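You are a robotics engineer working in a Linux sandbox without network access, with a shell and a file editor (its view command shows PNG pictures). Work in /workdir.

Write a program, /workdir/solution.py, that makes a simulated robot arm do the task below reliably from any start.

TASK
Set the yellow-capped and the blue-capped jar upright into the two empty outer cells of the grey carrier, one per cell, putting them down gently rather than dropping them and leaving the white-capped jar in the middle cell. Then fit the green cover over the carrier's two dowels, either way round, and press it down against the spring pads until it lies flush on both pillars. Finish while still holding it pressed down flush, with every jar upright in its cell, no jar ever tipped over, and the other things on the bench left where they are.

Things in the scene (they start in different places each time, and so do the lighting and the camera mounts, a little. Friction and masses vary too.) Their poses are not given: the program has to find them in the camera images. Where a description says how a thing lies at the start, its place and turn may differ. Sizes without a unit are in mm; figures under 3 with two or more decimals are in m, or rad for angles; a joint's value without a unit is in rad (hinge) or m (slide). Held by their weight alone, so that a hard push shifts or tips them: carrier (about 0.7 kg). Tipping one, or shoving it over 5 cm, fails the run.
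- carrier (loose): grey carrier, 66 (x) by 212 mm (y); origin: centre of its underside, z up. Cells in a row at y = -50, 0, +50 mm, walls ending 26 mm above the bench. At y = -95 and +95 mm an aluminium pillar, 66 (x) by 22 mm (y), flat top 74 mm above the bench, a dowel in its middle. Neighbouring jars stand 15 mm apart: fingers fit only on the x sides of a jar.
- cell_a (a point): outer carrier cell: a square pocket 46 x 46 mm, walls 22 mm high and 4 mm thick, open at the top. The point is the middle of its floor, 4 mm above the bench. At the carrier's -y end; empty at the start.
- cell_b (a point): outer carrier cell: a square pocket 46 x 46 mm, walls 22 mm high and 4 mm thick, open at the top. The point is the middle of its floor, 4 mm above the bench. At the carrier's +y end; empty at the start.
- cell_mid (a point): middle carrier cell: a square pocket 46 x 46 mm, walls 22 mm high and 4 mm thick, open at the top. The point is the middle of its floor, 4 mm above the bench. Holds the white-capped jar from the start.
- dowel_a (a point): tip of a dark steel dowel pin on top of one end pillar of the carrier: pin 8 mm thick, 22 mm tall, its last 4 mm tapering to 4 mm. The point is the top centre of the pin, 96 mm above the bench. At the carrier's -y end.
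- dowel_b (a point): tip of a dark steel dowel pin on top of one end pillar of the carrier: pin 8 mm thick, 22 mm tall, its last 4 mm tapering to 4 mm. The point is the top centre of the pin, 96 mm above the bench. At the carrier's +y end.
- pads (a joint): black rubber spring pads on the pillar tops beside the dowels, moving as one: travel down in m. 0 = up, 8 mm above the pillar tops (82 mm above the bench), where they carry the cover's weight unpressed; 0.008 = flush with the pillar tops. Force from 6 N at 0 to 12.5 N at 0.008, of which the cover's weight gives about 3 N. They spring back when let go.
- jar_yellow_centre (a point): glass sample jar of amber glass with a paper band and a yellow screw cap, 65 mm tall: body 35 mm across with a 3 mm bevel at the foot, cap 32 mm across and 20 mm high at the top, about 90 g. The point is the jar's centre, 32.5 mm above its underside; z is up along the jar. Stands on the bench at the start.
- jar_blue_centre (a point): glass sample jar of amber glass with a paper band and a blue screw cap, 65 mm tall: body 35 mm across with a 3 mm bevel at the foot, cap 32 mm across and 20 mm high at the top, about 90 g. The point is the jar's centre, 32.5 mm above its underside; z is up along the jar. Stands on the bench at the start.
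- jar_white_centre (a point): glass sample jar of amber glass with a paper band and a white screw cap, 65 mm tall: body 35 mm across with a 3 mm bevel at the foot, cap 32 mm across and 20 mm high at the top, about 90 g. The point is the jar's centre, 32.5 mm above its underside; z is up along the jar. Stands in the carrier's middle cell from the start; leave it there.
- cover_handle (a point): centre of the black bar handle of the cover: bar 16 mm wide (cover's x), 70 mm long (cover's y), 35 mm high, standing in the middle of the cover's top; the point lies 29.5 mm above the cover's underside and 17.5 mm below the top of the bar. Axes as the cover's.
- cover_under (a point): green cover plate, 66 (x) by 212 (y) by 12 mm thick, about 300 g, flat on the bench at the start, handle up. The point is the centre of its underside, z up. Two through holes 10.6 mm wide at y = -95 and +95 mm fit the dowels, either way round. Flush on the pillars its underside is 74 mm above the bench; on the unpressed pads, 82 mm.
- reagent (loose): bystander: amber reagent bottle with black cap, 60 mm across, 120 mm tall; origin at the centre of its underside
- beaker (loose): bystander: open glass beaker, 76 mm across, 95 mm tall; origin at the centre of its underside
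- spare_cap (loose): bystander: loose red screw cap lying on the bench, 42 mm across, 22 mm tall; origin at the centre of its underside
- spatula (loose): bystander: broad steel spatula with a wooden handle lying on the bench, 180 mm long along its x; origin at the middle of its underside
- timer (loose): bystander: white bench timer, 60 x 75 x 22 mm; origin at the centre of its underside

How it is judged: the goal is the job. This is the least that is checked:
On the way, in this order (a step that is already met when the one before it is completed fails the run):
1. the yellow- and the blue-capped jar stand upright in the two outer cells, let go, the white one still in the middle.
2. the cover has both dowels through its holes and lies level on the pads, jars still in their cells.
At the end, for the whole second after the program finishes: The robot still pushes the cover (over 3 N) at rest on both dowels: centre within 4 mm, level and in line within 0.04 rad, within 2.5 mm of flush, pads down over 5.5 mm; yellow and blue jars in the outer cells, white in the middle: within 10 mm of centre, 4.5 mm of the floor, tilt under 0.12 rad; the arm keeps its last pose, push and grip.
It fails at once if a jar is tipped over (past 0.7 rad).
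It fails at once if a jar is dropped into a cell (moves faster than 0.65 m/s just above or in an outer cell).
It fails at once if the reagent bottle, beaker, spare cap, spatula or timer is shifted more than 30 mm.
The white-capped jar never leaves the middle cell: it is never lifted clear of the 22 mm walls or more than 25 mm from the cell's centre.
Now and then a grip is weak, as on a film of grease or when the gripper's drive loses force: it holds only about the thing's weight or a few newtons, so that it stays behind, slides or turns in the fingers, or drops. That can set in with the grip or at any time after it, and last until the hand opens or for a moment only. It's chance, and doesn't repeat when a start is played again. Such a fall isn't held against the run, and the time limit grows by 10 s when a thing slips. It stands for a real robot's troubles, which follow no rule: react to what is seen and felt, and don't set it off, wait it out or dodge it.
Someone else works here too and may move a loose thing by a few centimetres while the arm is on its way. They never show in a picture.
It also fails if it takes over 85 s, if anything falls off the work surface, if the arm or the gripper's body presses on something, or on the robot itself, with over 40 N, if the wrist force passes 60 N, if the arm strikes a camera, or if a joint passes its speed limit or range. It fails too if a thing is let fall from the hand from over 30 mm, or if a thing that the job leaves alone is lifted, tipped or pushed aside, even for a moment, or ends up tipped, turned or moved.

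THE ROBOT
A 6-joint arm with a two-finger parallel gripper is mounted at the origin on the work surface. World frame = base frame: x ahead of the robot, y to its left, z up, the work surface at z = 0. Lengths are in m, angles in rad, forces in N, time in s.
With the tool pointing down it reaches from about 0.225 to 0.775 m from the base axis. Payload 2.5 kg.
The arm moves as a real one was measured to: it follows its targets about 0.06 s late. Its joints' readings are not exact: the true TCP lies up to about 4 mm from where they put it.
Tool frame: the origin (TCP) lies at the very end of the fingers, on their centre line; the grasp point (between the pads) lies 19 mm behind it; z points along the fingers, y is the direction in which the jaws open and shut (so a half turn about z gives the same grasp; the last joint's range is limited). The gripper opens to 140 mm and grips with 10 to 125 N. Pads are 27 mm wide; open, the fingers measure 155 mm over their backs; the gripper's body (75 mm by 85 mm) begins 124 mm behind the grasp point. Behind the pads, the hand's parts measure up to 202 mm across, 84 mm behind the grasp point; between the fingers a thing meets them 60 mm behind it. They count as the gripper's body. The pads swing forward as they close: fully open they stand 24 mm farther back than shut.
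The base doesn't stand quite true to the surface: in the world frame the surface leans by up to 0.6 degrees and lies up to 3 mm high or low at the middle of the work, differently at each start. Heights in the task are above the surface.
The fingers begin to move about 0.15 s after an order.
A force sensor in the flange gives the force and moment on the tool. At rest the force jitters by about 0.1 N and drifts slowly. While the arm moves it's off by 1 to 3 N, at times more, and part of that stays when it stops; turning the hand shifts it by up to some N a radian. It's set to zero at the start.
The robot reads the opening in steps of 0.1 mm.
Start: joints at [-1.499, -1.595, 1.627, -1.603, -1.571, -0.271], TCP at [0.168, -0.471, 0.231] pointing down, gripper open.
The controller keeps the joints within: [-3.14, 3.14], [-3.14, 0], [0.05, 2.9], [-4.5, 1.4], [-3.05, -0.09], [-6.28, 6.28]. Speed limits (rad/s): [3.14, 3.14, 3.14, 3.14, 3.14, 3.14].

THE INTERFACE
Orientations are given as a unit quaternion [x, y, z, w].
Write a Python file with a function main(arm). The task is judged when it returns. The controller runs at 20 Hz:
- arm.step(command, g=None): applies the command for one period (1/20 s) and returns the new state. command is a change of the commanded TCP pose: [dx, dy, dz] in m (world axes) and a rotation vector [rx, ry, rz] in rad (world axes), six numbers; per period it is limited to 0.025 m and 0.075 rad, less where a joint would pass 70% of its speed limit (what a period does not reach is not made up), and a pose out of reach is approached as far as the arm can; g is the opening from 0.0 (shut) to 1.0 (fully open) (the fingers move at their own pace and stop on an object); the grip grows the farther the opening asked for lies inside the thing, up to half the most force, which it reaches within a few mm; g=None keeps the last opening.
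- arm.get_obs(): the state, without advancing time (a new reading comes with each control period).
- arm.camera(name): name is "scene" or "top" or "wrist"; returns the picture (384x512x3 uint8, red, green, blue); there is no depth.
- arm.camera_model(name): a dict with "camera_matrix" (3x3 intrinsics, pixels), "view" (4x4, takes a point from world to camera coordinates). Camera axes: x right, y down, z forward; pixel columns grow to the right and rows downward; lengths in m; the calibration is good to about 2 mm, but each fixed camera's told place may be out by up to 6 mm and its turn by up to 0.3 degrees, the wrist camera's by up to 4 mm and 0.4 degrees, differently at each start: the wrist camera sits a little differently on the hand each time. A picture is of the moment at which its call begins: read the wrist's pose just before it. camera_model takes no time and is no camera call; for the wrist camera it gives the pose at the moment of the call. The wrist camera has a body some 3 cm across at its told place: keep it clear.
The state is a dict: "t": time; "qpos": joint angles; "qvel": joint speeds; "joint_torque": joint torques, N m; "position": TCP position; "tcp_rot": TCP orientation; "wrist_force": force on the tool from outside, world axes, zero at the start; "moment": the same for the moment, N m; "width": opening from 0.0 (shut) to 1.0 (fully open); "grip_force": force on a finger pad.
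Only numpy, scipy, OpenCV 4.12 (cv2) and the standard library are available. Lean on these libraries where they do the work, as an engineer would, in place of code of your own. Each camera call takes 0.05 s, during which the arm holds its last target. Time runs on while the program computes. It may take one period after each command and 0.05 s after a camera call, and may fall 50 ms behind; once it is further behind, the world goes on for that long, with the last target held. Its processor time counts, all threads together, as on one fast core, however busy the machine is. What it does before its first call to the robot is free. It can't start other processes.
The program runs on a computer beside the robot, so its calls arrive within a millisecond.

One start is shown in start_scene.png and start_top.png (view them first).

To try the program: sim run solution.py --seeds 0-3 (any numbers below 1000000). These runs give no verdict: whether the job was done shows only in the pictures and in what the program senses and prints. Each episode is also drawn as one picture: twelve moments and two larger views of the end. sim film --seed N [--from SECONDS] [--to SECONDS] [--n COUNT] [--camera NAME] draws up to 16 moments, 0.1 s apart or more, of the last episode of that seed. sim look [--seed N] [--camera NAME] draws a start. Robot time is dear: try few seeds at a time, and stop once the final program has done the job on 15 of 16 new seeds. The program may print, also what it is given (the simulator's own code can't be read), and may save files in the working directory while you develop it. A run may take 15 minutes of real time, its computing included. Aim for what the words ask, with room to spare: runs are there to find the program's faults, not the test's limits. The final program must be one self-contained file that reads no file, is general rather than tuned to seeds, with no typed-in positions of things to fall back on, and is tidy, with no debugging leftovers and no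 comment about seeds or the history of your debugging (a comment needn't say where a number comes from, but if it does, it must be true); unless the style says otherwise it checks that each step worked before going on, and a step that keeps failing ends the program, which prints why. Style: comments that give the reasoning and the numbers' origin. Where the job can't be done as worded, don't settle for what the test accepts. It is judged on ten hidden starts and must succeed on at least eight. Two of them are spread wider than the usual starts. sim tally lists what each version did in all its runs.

View /workdir/start_scene.png

View /workdir/start_top.png

```bash
cd /workdir; ls -la; sim --help; sim run --help; sim look --help; sim film --help; nproc; python3 -c "import cv2,scipy,numpy;print(cv2.__version__,scipy.__version__,numpy.__version__)"
```

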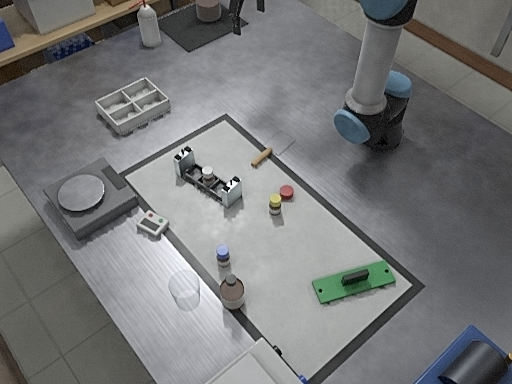

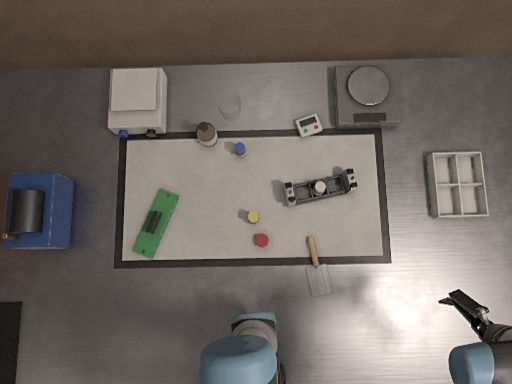

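```text
total 540
drwxr-xr-x  3 agent agent   4096 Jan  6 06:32 .
drwxr-xr-x 23 root  root    4096 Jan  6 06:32 ..
drwxr-xr-x  2 agent agent   4096 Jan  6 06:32 pics
-rw-r--r--  1 agent agent 296572 Jan  1  1970 start_scene.png
-rw-r--r--  1 agent agent 241213 Jan  1  1970 start_top.png
usage: sim [-h] {run,look,film,tally} ...

positional arguments:
  {run,look,film,tally}

options:
  -h, --help            show this help message and exit
usage: sim run [-h] [--seeds SEEDS] [--film] program

positional arguments:
  program

options:
  -h, --help     show this help message and exit
  --seeds SEEDS
  --film
usage: sim look [-h] [--seed SEED] [--camera CAMERA]

options:
  -h, --help       show this help message and exit
  --seed SEED
  --camera CAMERA
usage: sim film [-h] [--seed SEED] [--from START] [--to STOP] [--n N]
                [--camera CAMERA]

options:
  -h, --help       show this help message and exit
  --seed SEED
  --from START
  --to STOP
  --n N
  --camera CAMERA
4
4.12.0 1.16.1 2.3.5
```

```bash
cd /workdir; mkdir -p d; cat > probe.py <<'E'
import numpy as np, cv2, pickle, os, glob
np.set_printoptions(precision=4,suppress=True)
def main(arm):
    o=arm.get_obs(); print(o)
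    n=len(glob.glob('d/p*.pkl'))
    D={'obs':o}
    for c in ['scene','top','wrist']:
        m=arm.camera_model(c); im=arm.camera(c); D[c]=(im,m)
        print(c,m, np.linalg.inv(m['view']))
    pickle.dump(D,open(f'd/p{n}.pkl','wb'))
E
sim run probe.py --seeds 0; ls d pics; sim look --seed 1 --camera wrist; sim look --seed 1 --camera top
```

```text
seed 0: ran (1.45 s)
  peaks (forces smoothed over 0.04 s; joint_speed as a share of its limit): {'wrist_N': 0.02, 'joint_speed': 0.0}
  printed:
    {'t': 0.0, 'qpos': array([-1.4993, -1.5945,  1.6272, -1.6035, -1.5708, -0.2713]), 'qvel': array([ 0.0007,  0.0001, -0.0009, -0.0002, -0.0002, -0.0001]), 'joint_torque': array([ -0.0832, -22.2914, -23.7171,  -2.6542,  -0.0148,   0.004 ]), 'position': array([ 0.1681, -0.4709,  0.2312]), 'tcp_rot': array([ 0.8174, -0.5761, -0.    , -0.    ]), 'wrist_force': array([0., 0., 0.]), 'moment': array([-0.    , -0.0005,  0.0003]), 'grip_force': 0.0, 'width': 1.0000714285714285}
    scene {'camera_matrix': array([[486.4726,   0.    , 261.657 ],
           [  0.    , 486.4726, 196.0978],
           [  0.    ,   0.    ,   1.    ]]), 'view': array([[-0.7926,  0.6096,  0.0114,  0.4098],
           [ 0.4882,  0.6456, -0.5873, -0.1934],
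           [-0.3653, -0.4599, -0.8093,  1.6122],
           [ 0.    ,  0.    ,  0.    ,  1.    ]])} [[-0.7926  0.4882 -0.3653  1.0082]
     [ 0.6096  0.6456 -0.4599  0.6166]
     [ 0.0114 -0.5873 -0.8093  1.1865]
     [ 0.      0.      0.      1.    ]]
    top {'camera_matrix': array([[389.1924,   0.    , 257.5498],
           [  0.    , 389.1924, 196.265 ],
           [  0.    ,   0.    ,   1.    ]]), 'view': array([[-0.0073, -1.    , -0.0038, -0.0268],
           [-0.9817,  0.0079, -0.1903,  0.532 ],
           [ 0.1904,  0.0024, -0.9817,  1.127 ],
           [ 0.    ,  0.    ,  0.    ,  1.    ]])} [[-0.0073 -0.9817  0.1904  0.3075]
     [-1.      0.0079  0.0024 -0.0337]
     [-0.0038 -0.1903 -0.9817  1.2075]
     [ 0.      0.      0.      1.    ]]
    wrist {'camera_matrix': array([[408.1899,   0.    , 256.2527],
           [  0.    , 408.1899, 192.035 ],
           [  0.    ,   0.    ,   1.    ]]), 'view': array([[-0.942 , -0.3356,  0.0009, -0.019 ],
           [-0.3289,  0.9238,  0.196 ,  0.4655],
           [-0.0666,  0.1844, -0.9806,  0.5566],
           [ 0.    ,  0.    ,  0.    ,  1.    ]])} [[-0.942  -0.3289 -0.0666  0.1722]
     [-0.3356  0.9238  0.1844 -0.5391]
     [ 0.0009  0.196  -0.9806  0.4546]
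     [ 0.      0.      0.      1.    ]]
1 run
d:
p0.pkl

pics:
picture: /workdir/pics/look_1.png
picture: /workdir/pics/look_2.png
```

```bash
cd /workdir; cat > probe.py <<'E'
import numpy as np, cv2, pickle, os, glob
def main(arm):
    o=arm.get_obs()
    D={'obs':o}
    for c in ['scene','top','wrist']:
        m=arm.camera_model(c); im=arm.camera(c); D[c]=(im,m)
    pickle.dump(D,open('d/s_%08d.pkl'%(int(D['top'][0].sum())%10**8),'wb'))
E
rm d/*; sim run probe.py --seeds 0-11 | grep seed; python3 -c "
import pickle,glob,cv2,numpy as np,os
fs=sorted(glob.glob('d/s_*'),key=os.path.getmtime)
T=[pickle.load(open(f,'rb'))['top'][0][...,::-1] for f in fs]
cv2.imwrite('pics/t.png',np.vstack([np.hstack(T[i:i+3]) for i in range(0,12,3)]))
T=[pickle.load(open(f,'rb'))['scene'][0][...,::-1] for f in fs]
cv2.imwrite('pics/s.png',np.vstack([np.hstack(T[i:i+3]) for i in range(0,12,3)]))
"
```

View /workdir/pics/t.png

View /workdir/pics/s.png

View /workdir/pics/look_1.png

```text
seed 0: ran (1.45 s)
seed 1: ran (1.45 s)
seed 2: ran (1.45 s)
seed 3: ran (1.45 s)
seed 4: ran (1.45 s)
seed 5: ran (1.45 s)
seed 6: ran (1.45 s)
seed 7: ran (1.45 s)
seed 8: ran (1.45 s)
seed 9: ran (1.45 s)
seed 10: ran (1.45 s)
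seed 11: ran (1.45 s)
```

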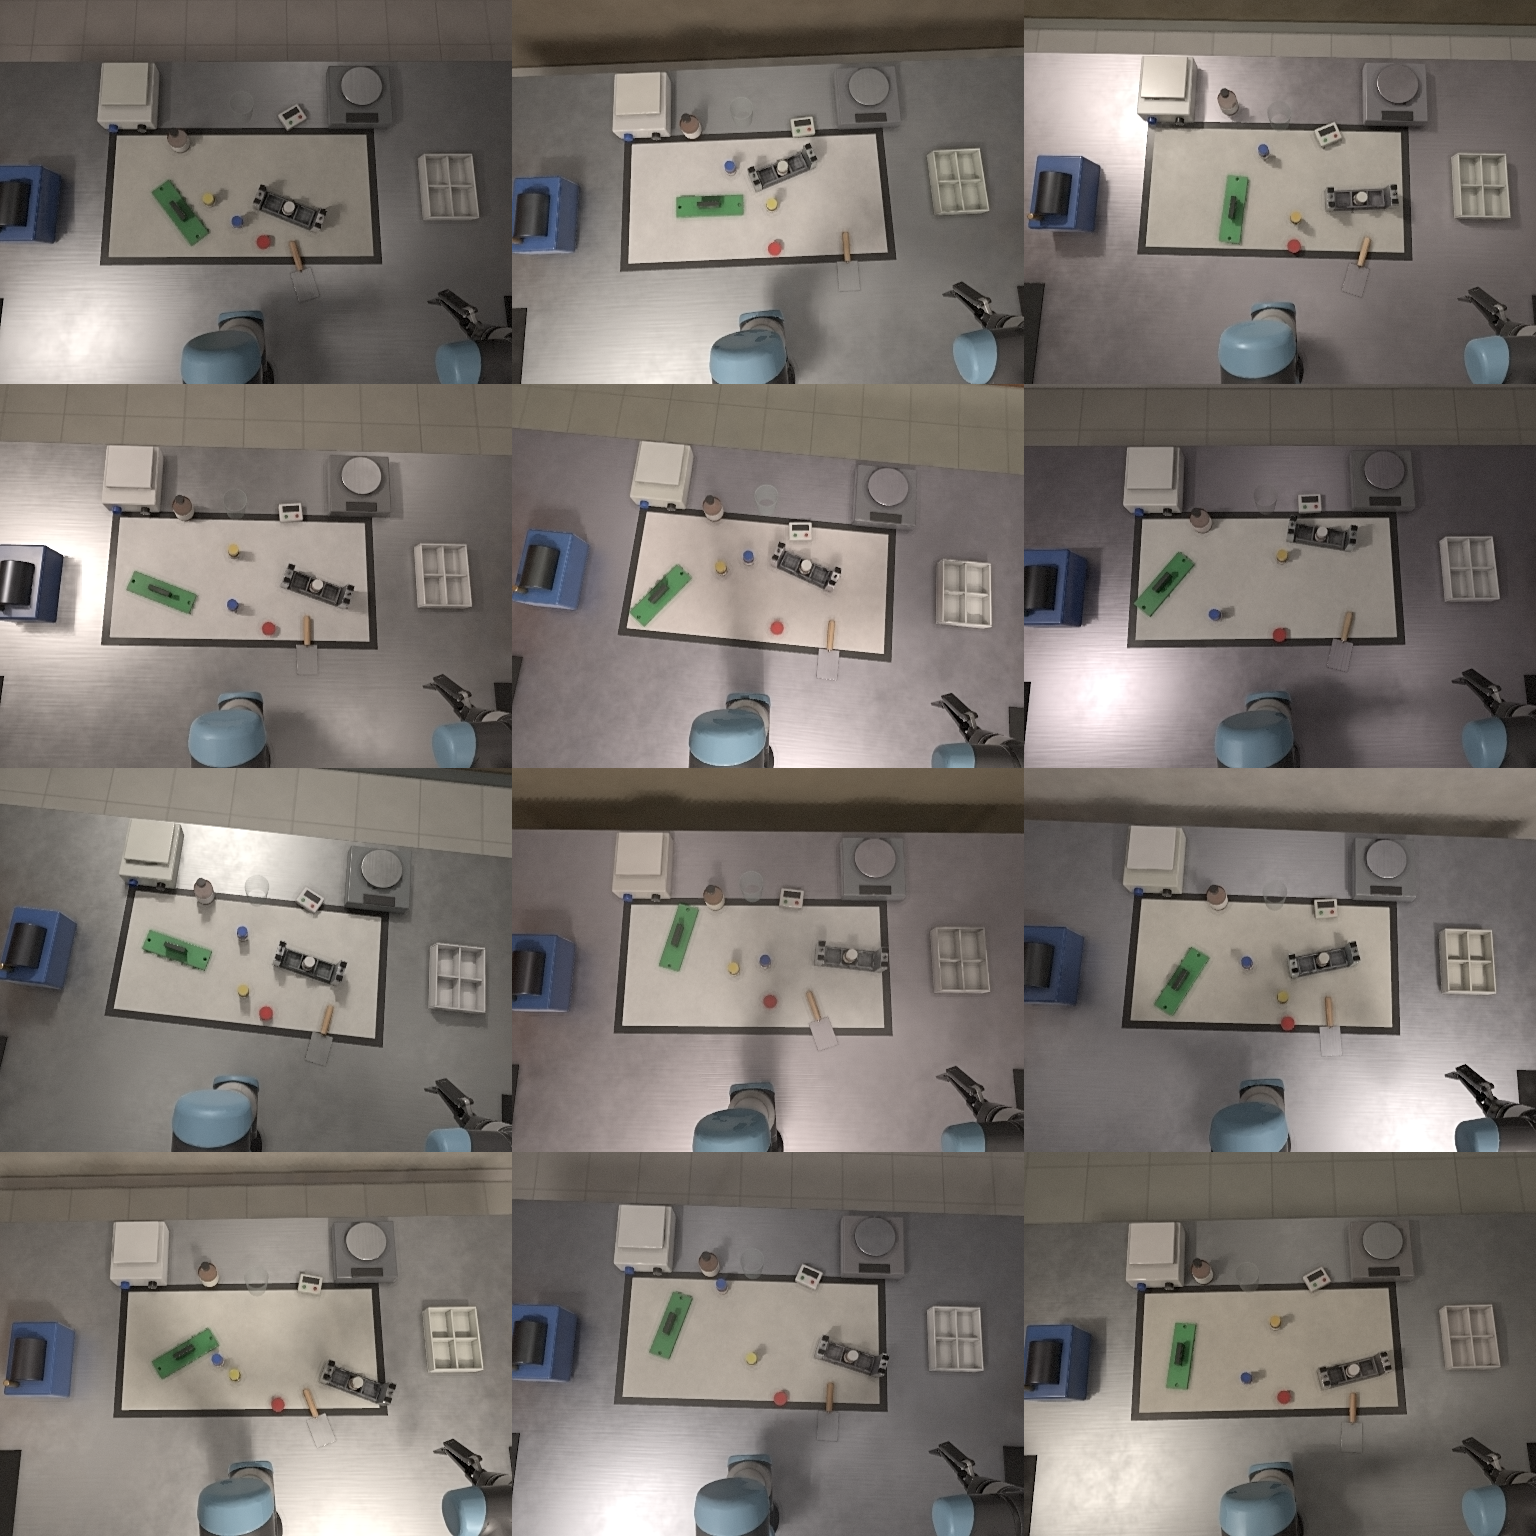

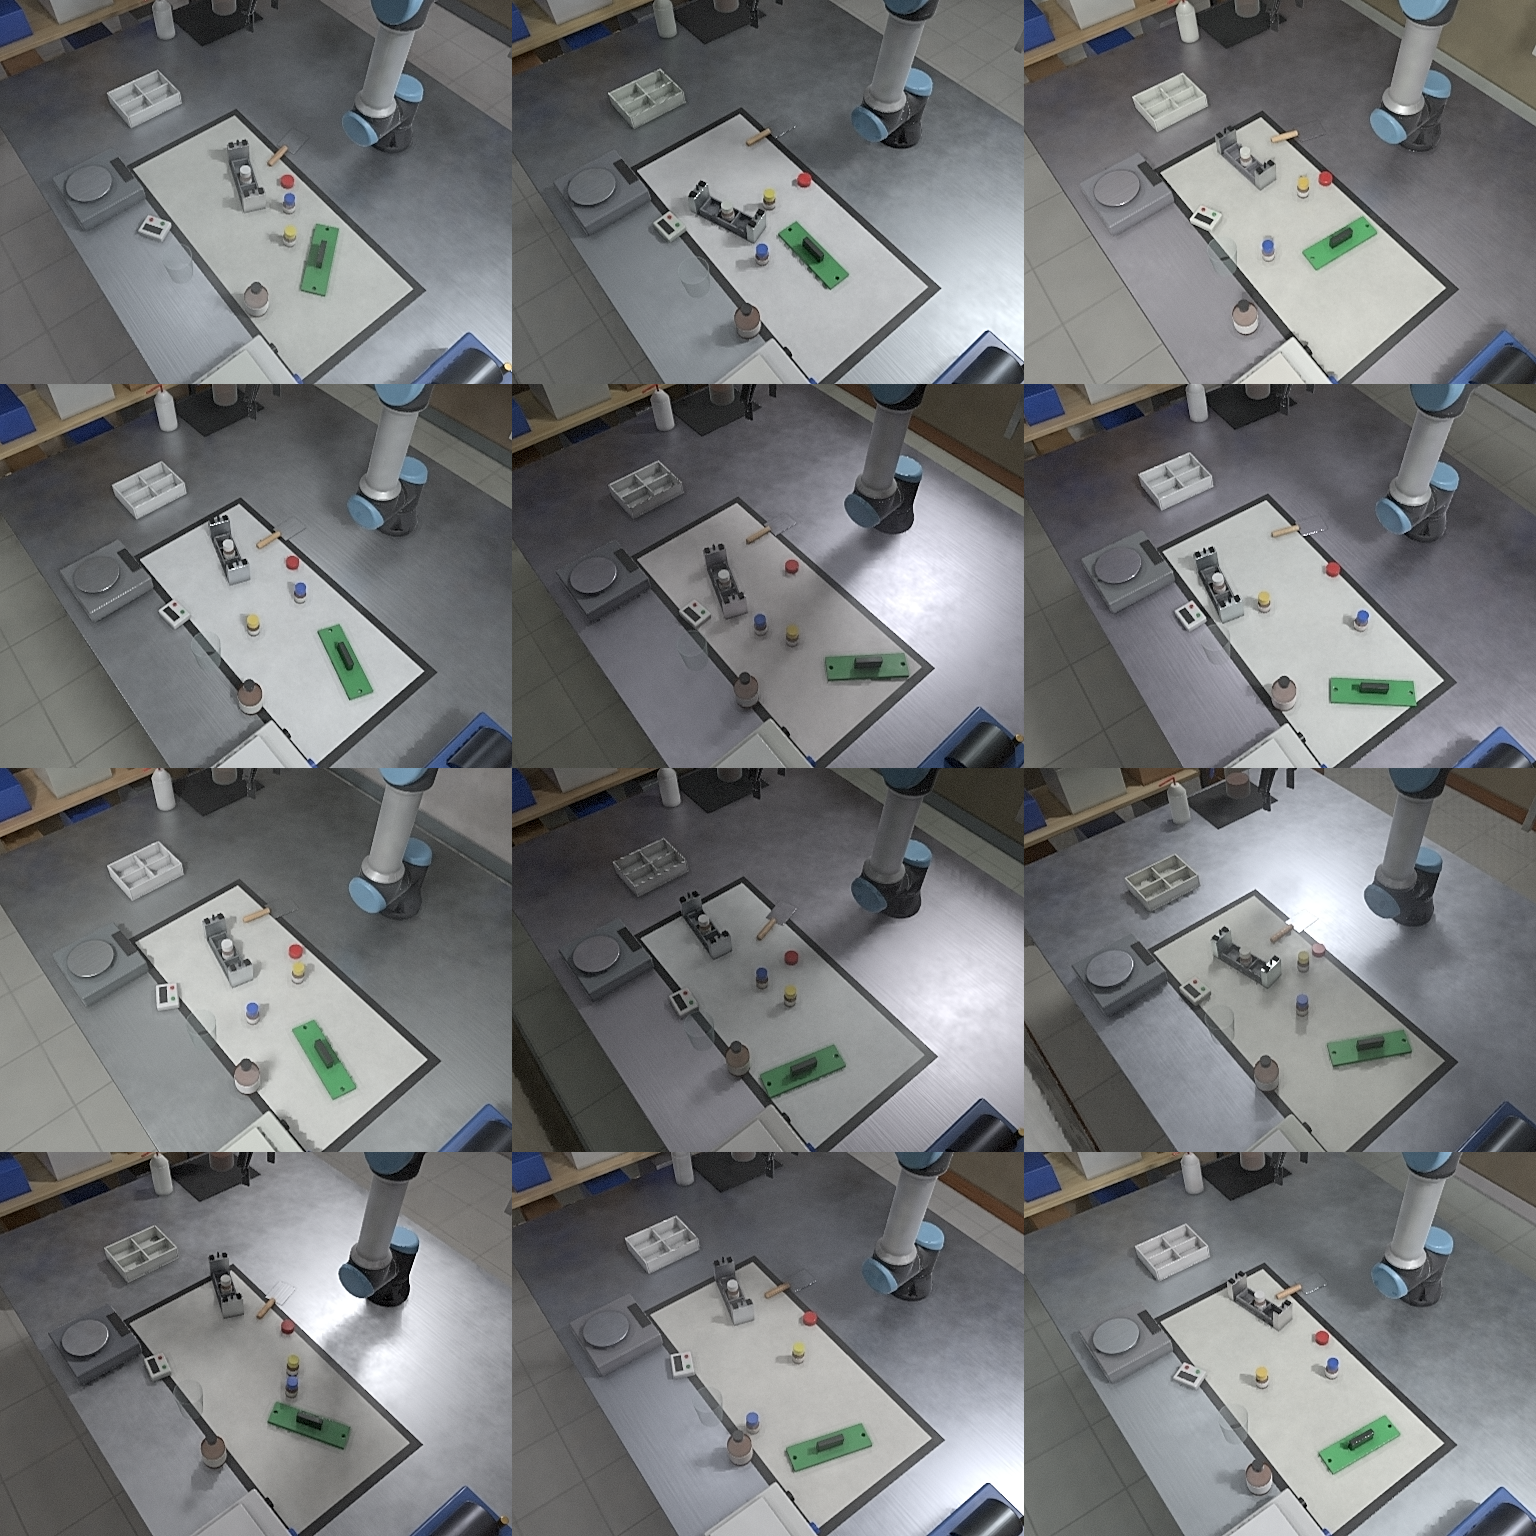

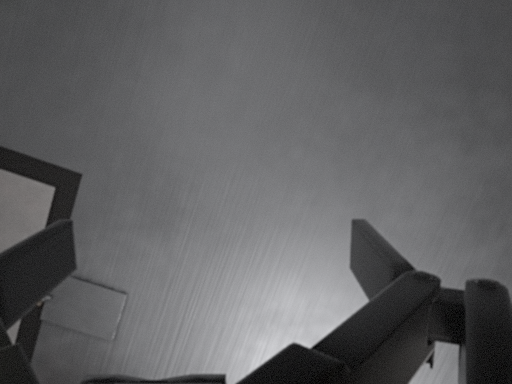

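```bash
cd /workdir; cat > probe2.py <<'E'
import numpy as np, cv2, pickle
from scipy.spatial.transform import Rotation as R
np.set_printoptions(precision=4,suppress=True)
def down(y): return R.from_euler('z',y)*R.from_euler('x',np.pi)
def main(arm):
    o=arm.get_obs(); P=o['position'].copy(); Q=R.from_quat(o['tcp_rot']); L=[]
    def go(p,y,g=None,T=2):
        nonlocal P,Q
        p=np.array(p);d=p-P; r=(down(y)*Q.inv()).as_rotvec(); n=int(T*20)
        s=np.linspace(0,1,n+1); s=np.diff(3*s*s-2*s**3)
        for k in s: o=arm.step(np.r_[d*k,r*k],g)
        P=p;Q=down(y)
        for i in range(8):
            o=arm.step(np.zeros(6),g); 
            if i in(0,1,2,3,7): print(i,(o['position']-P)*1e3,o['wrist_force'],o['width'])
        print(o['qpos'],(R.from_quat(o['tcp_rot'])*Q.inv()).as_rotvec())
        D={'obs':o}
        for c in ['wrist','top','scene']:
            m=arm.camera_model(c); D[c]=(arm.camera(c),m)
        L.append(D)
    m=arm.camera_model('top'); K=m['camera_matrix']; V=np.linalg.inv(m['view'])
    def bp(u,v,z):
        d=V[:3,:3]@np.linalg.solve(K,[u,v,1]); return V[:3,3]+d*(z-V[2,3])/d[2]
    c=bp(289,208,.069); j=bp(208,199,.065); cv=bp(180,212,.012); b=bp(240,103,.09)
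    print(c,j,cv,b)
    go([c[0],c[1],.16],-1.93,0.45)
    go([c[0],c[1]+.04,.12],-1.93,0.45,1)
    go([c[0]-.05,c[1],.13],-.36,1,1.5)
    go([j[0],j[1],.12],-.36,.45,1.5)
    go([cv[0],cv[1],.12],0.62,.45,1.5)
    go([b[0]-.12,b[1],.2],0,.45,1.5)
    pickle.dump(L,open('d/w0.pkl','wb'))
E
sim run probe2.py --seeds 0; python3 -c "
import pickle,cv2,numpy as np
L=pickle.load(open('d/w0.pkl','rb'))
T=[cv2.resize(D['wrist'][0][...,::-1],None,fx=1.7,fy=1.7,interpolation=cv2.INTER_CUBIC) for D in L]
cv2.imwrite('pics/t.png',np.vstack([np.hstack(T[i:i+2]) for i in range(0,6,2)]))
"
```

View /workdir/pics/t.png

```text
seed 0: ran (13.6 s)
  peaks (forces smoothed over 0.04 s; joint_speed as a share of its limit): {'wrist_N': 1.01, 'joint_speed': 0.51}
  printed:
    [ 0.4921 -0.1238  0.069 ] [0.5219 0.1172 0.065 ] [0.4914 0.2106 0.012 ] [0.8161 0.0208 0.09  ]
    0 [-0.0318  0.0916 -0.0445] [ 3.6346 -1.6753 -1.0626] 0.4503571428571428
    1 [ 0.0491  0.1368 -0.0615] [ 3.0244 -1.9676 -0.9515] 0.4503571428571428
    2 [ 0.037   0.0803 -0.031 ] [ 2.9512 -1.6912 -1.3484] 0.4503571428571428
    3 [ 0.0151  0.0339 -0.0145] [ 2.8336 -1.7371 -1.134 ] 0.4503571428571428
    7 [0.0039 0.0045 0.0032] [ 2.8609 -1.4583 -1.0289] 0.4503571428571428
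    [-0.5136 -1.5554  1.7715 -1.787  -1.5708  1.4164] [0. 0. 0.]
    0 [-0.0625  0.0503 -0.0315] [ 2.7633 -1.6673 -0.7265] 0.4503571428571428
    1 [-0.0257  0.0621 -0.0406] [ 2.9704 -1.8725 -0.512 ] 0.4503571428571428
    2 [-0.0036  0.0279 -0.0142] [ 2.9546 -1.8915 -0.5761] 0.4503571428571428
    3 [ 0.0002  0.0116 -0.0086] [ 3.1089 -1.8847 -0.9083] 0.4503571428571428
    7 [-0.0031 -0.0042 -0.0028] [ 3.0544 -1.956  -0.6467] 0.4503571428571428
    [-0.4404 -1.5496  1.8715 -1.8927 -1.5708  1.4896] [-0.  0. -0.]
    0 [ 0.0217 -0.0215  0.0242] [-5.6115 -0.6906 -0.2576] 1.0000714285714285
    1 [-0.0041 -0.0363  0.0303] [-5.3443 -0.8013 -0.6001] 1.0000714285714285
    2 [-0.0091 -0.0219  0.0128] [-4.9248 -1.0103 -0.6362] 1.0000714285714285
    3 [ 0.0018 -0.0052  0.0133] [-5.1061 -0.8265 -0.6424] 1.0000714285714285
    7 [ 0.0004 -0.003   0.0027] [-4.682  -0.8982 -0.3506] 1.0000714285714285
    [-0.5692 -1.6565  1.9478 -1.8621 -1.5708 -0.1944] [-0.     -0.     -0.0147]
    0 [-0.0403  0.0688 -0.0235] [-4.9245 -0.5745 -0.4608] 0.4503571428571428
    1 [-0.0091  0.1341 -0.0448] [-5.0421 -0.8173 -0.8007] 0.4503571428571428
    2 [-0.0072  0.0761 -0.0313] [-4.7158 -0.6648 -0.634 ] 0.4503571428571428
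    3 [-0.0028  0.0386 -0.0183] [-4.9274 -0.9866 -0.6321] 0.4503571428571428
    7 [0.0026 0.0012 0.0071] [-4.6781 -0.6319 -0.7115] 0.4503571428571428
    [-0.0323 -1.4642  1.7799 -1.8865 -1.5708  0.3424] [-0.     -0.     -0.0147]
    0 [-0.0138  0.0288  0.0073] [-7.4954 -7.2276 -0.4374] 0.4503571428571428
    1 [-0.0201  0.0509  0.0068] [-7.2382 -6.9595 -0.5164] 0.4503571428571428
    2 [-0.0156  0.0391  0.0005] [-7.0026 -7.076  -0.013 ] 0.4503571428571428
    3 [-0.005   0.0155  0.0068] [-7.3308 -7.0038 -0.2851] 0.4503571428571428
    7 [ 0.0026 -0.0021  0.0068] [-7.3954 -7.4014  0.0223] 0.4503571428571428
    [ 0.1514 -1.4648  1.7806 -1.8866 -1.5708 -0.4538] [ 0.     -0.     -0.0147]
    0 [ 0.0523 -0.1859 -0.1308] [-5.8652 -2.6208 -0.3035] 0.4503571428571428
    1 [ 0.1111 -0.1914 -0.0935] [-6.5919 -2.5409 -0.5449] 0.4503571428571428
    2 [ 0.0573 -0.1035 -0.0658] [-6.0743 -2.4686 -0.8129] 0.4503571428571428
    3 [ 0.0198 -0.0474 -0.0333] [-6.0002 -2.4135 -0.9148] 0.4503571428571428
    7 [-0.0003 -0.0025 -0.0077] [-6.1246 -2.4287 -0.7184] 0.4503571428571428
    [-0.1638 -1.1037  1.1002 -1.5673 -1.5708 -0.1491] [-0.      0.     -0.0147]
seed 0 drawn, picture: /workdir/pics/film_14_0.png
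1 run
```

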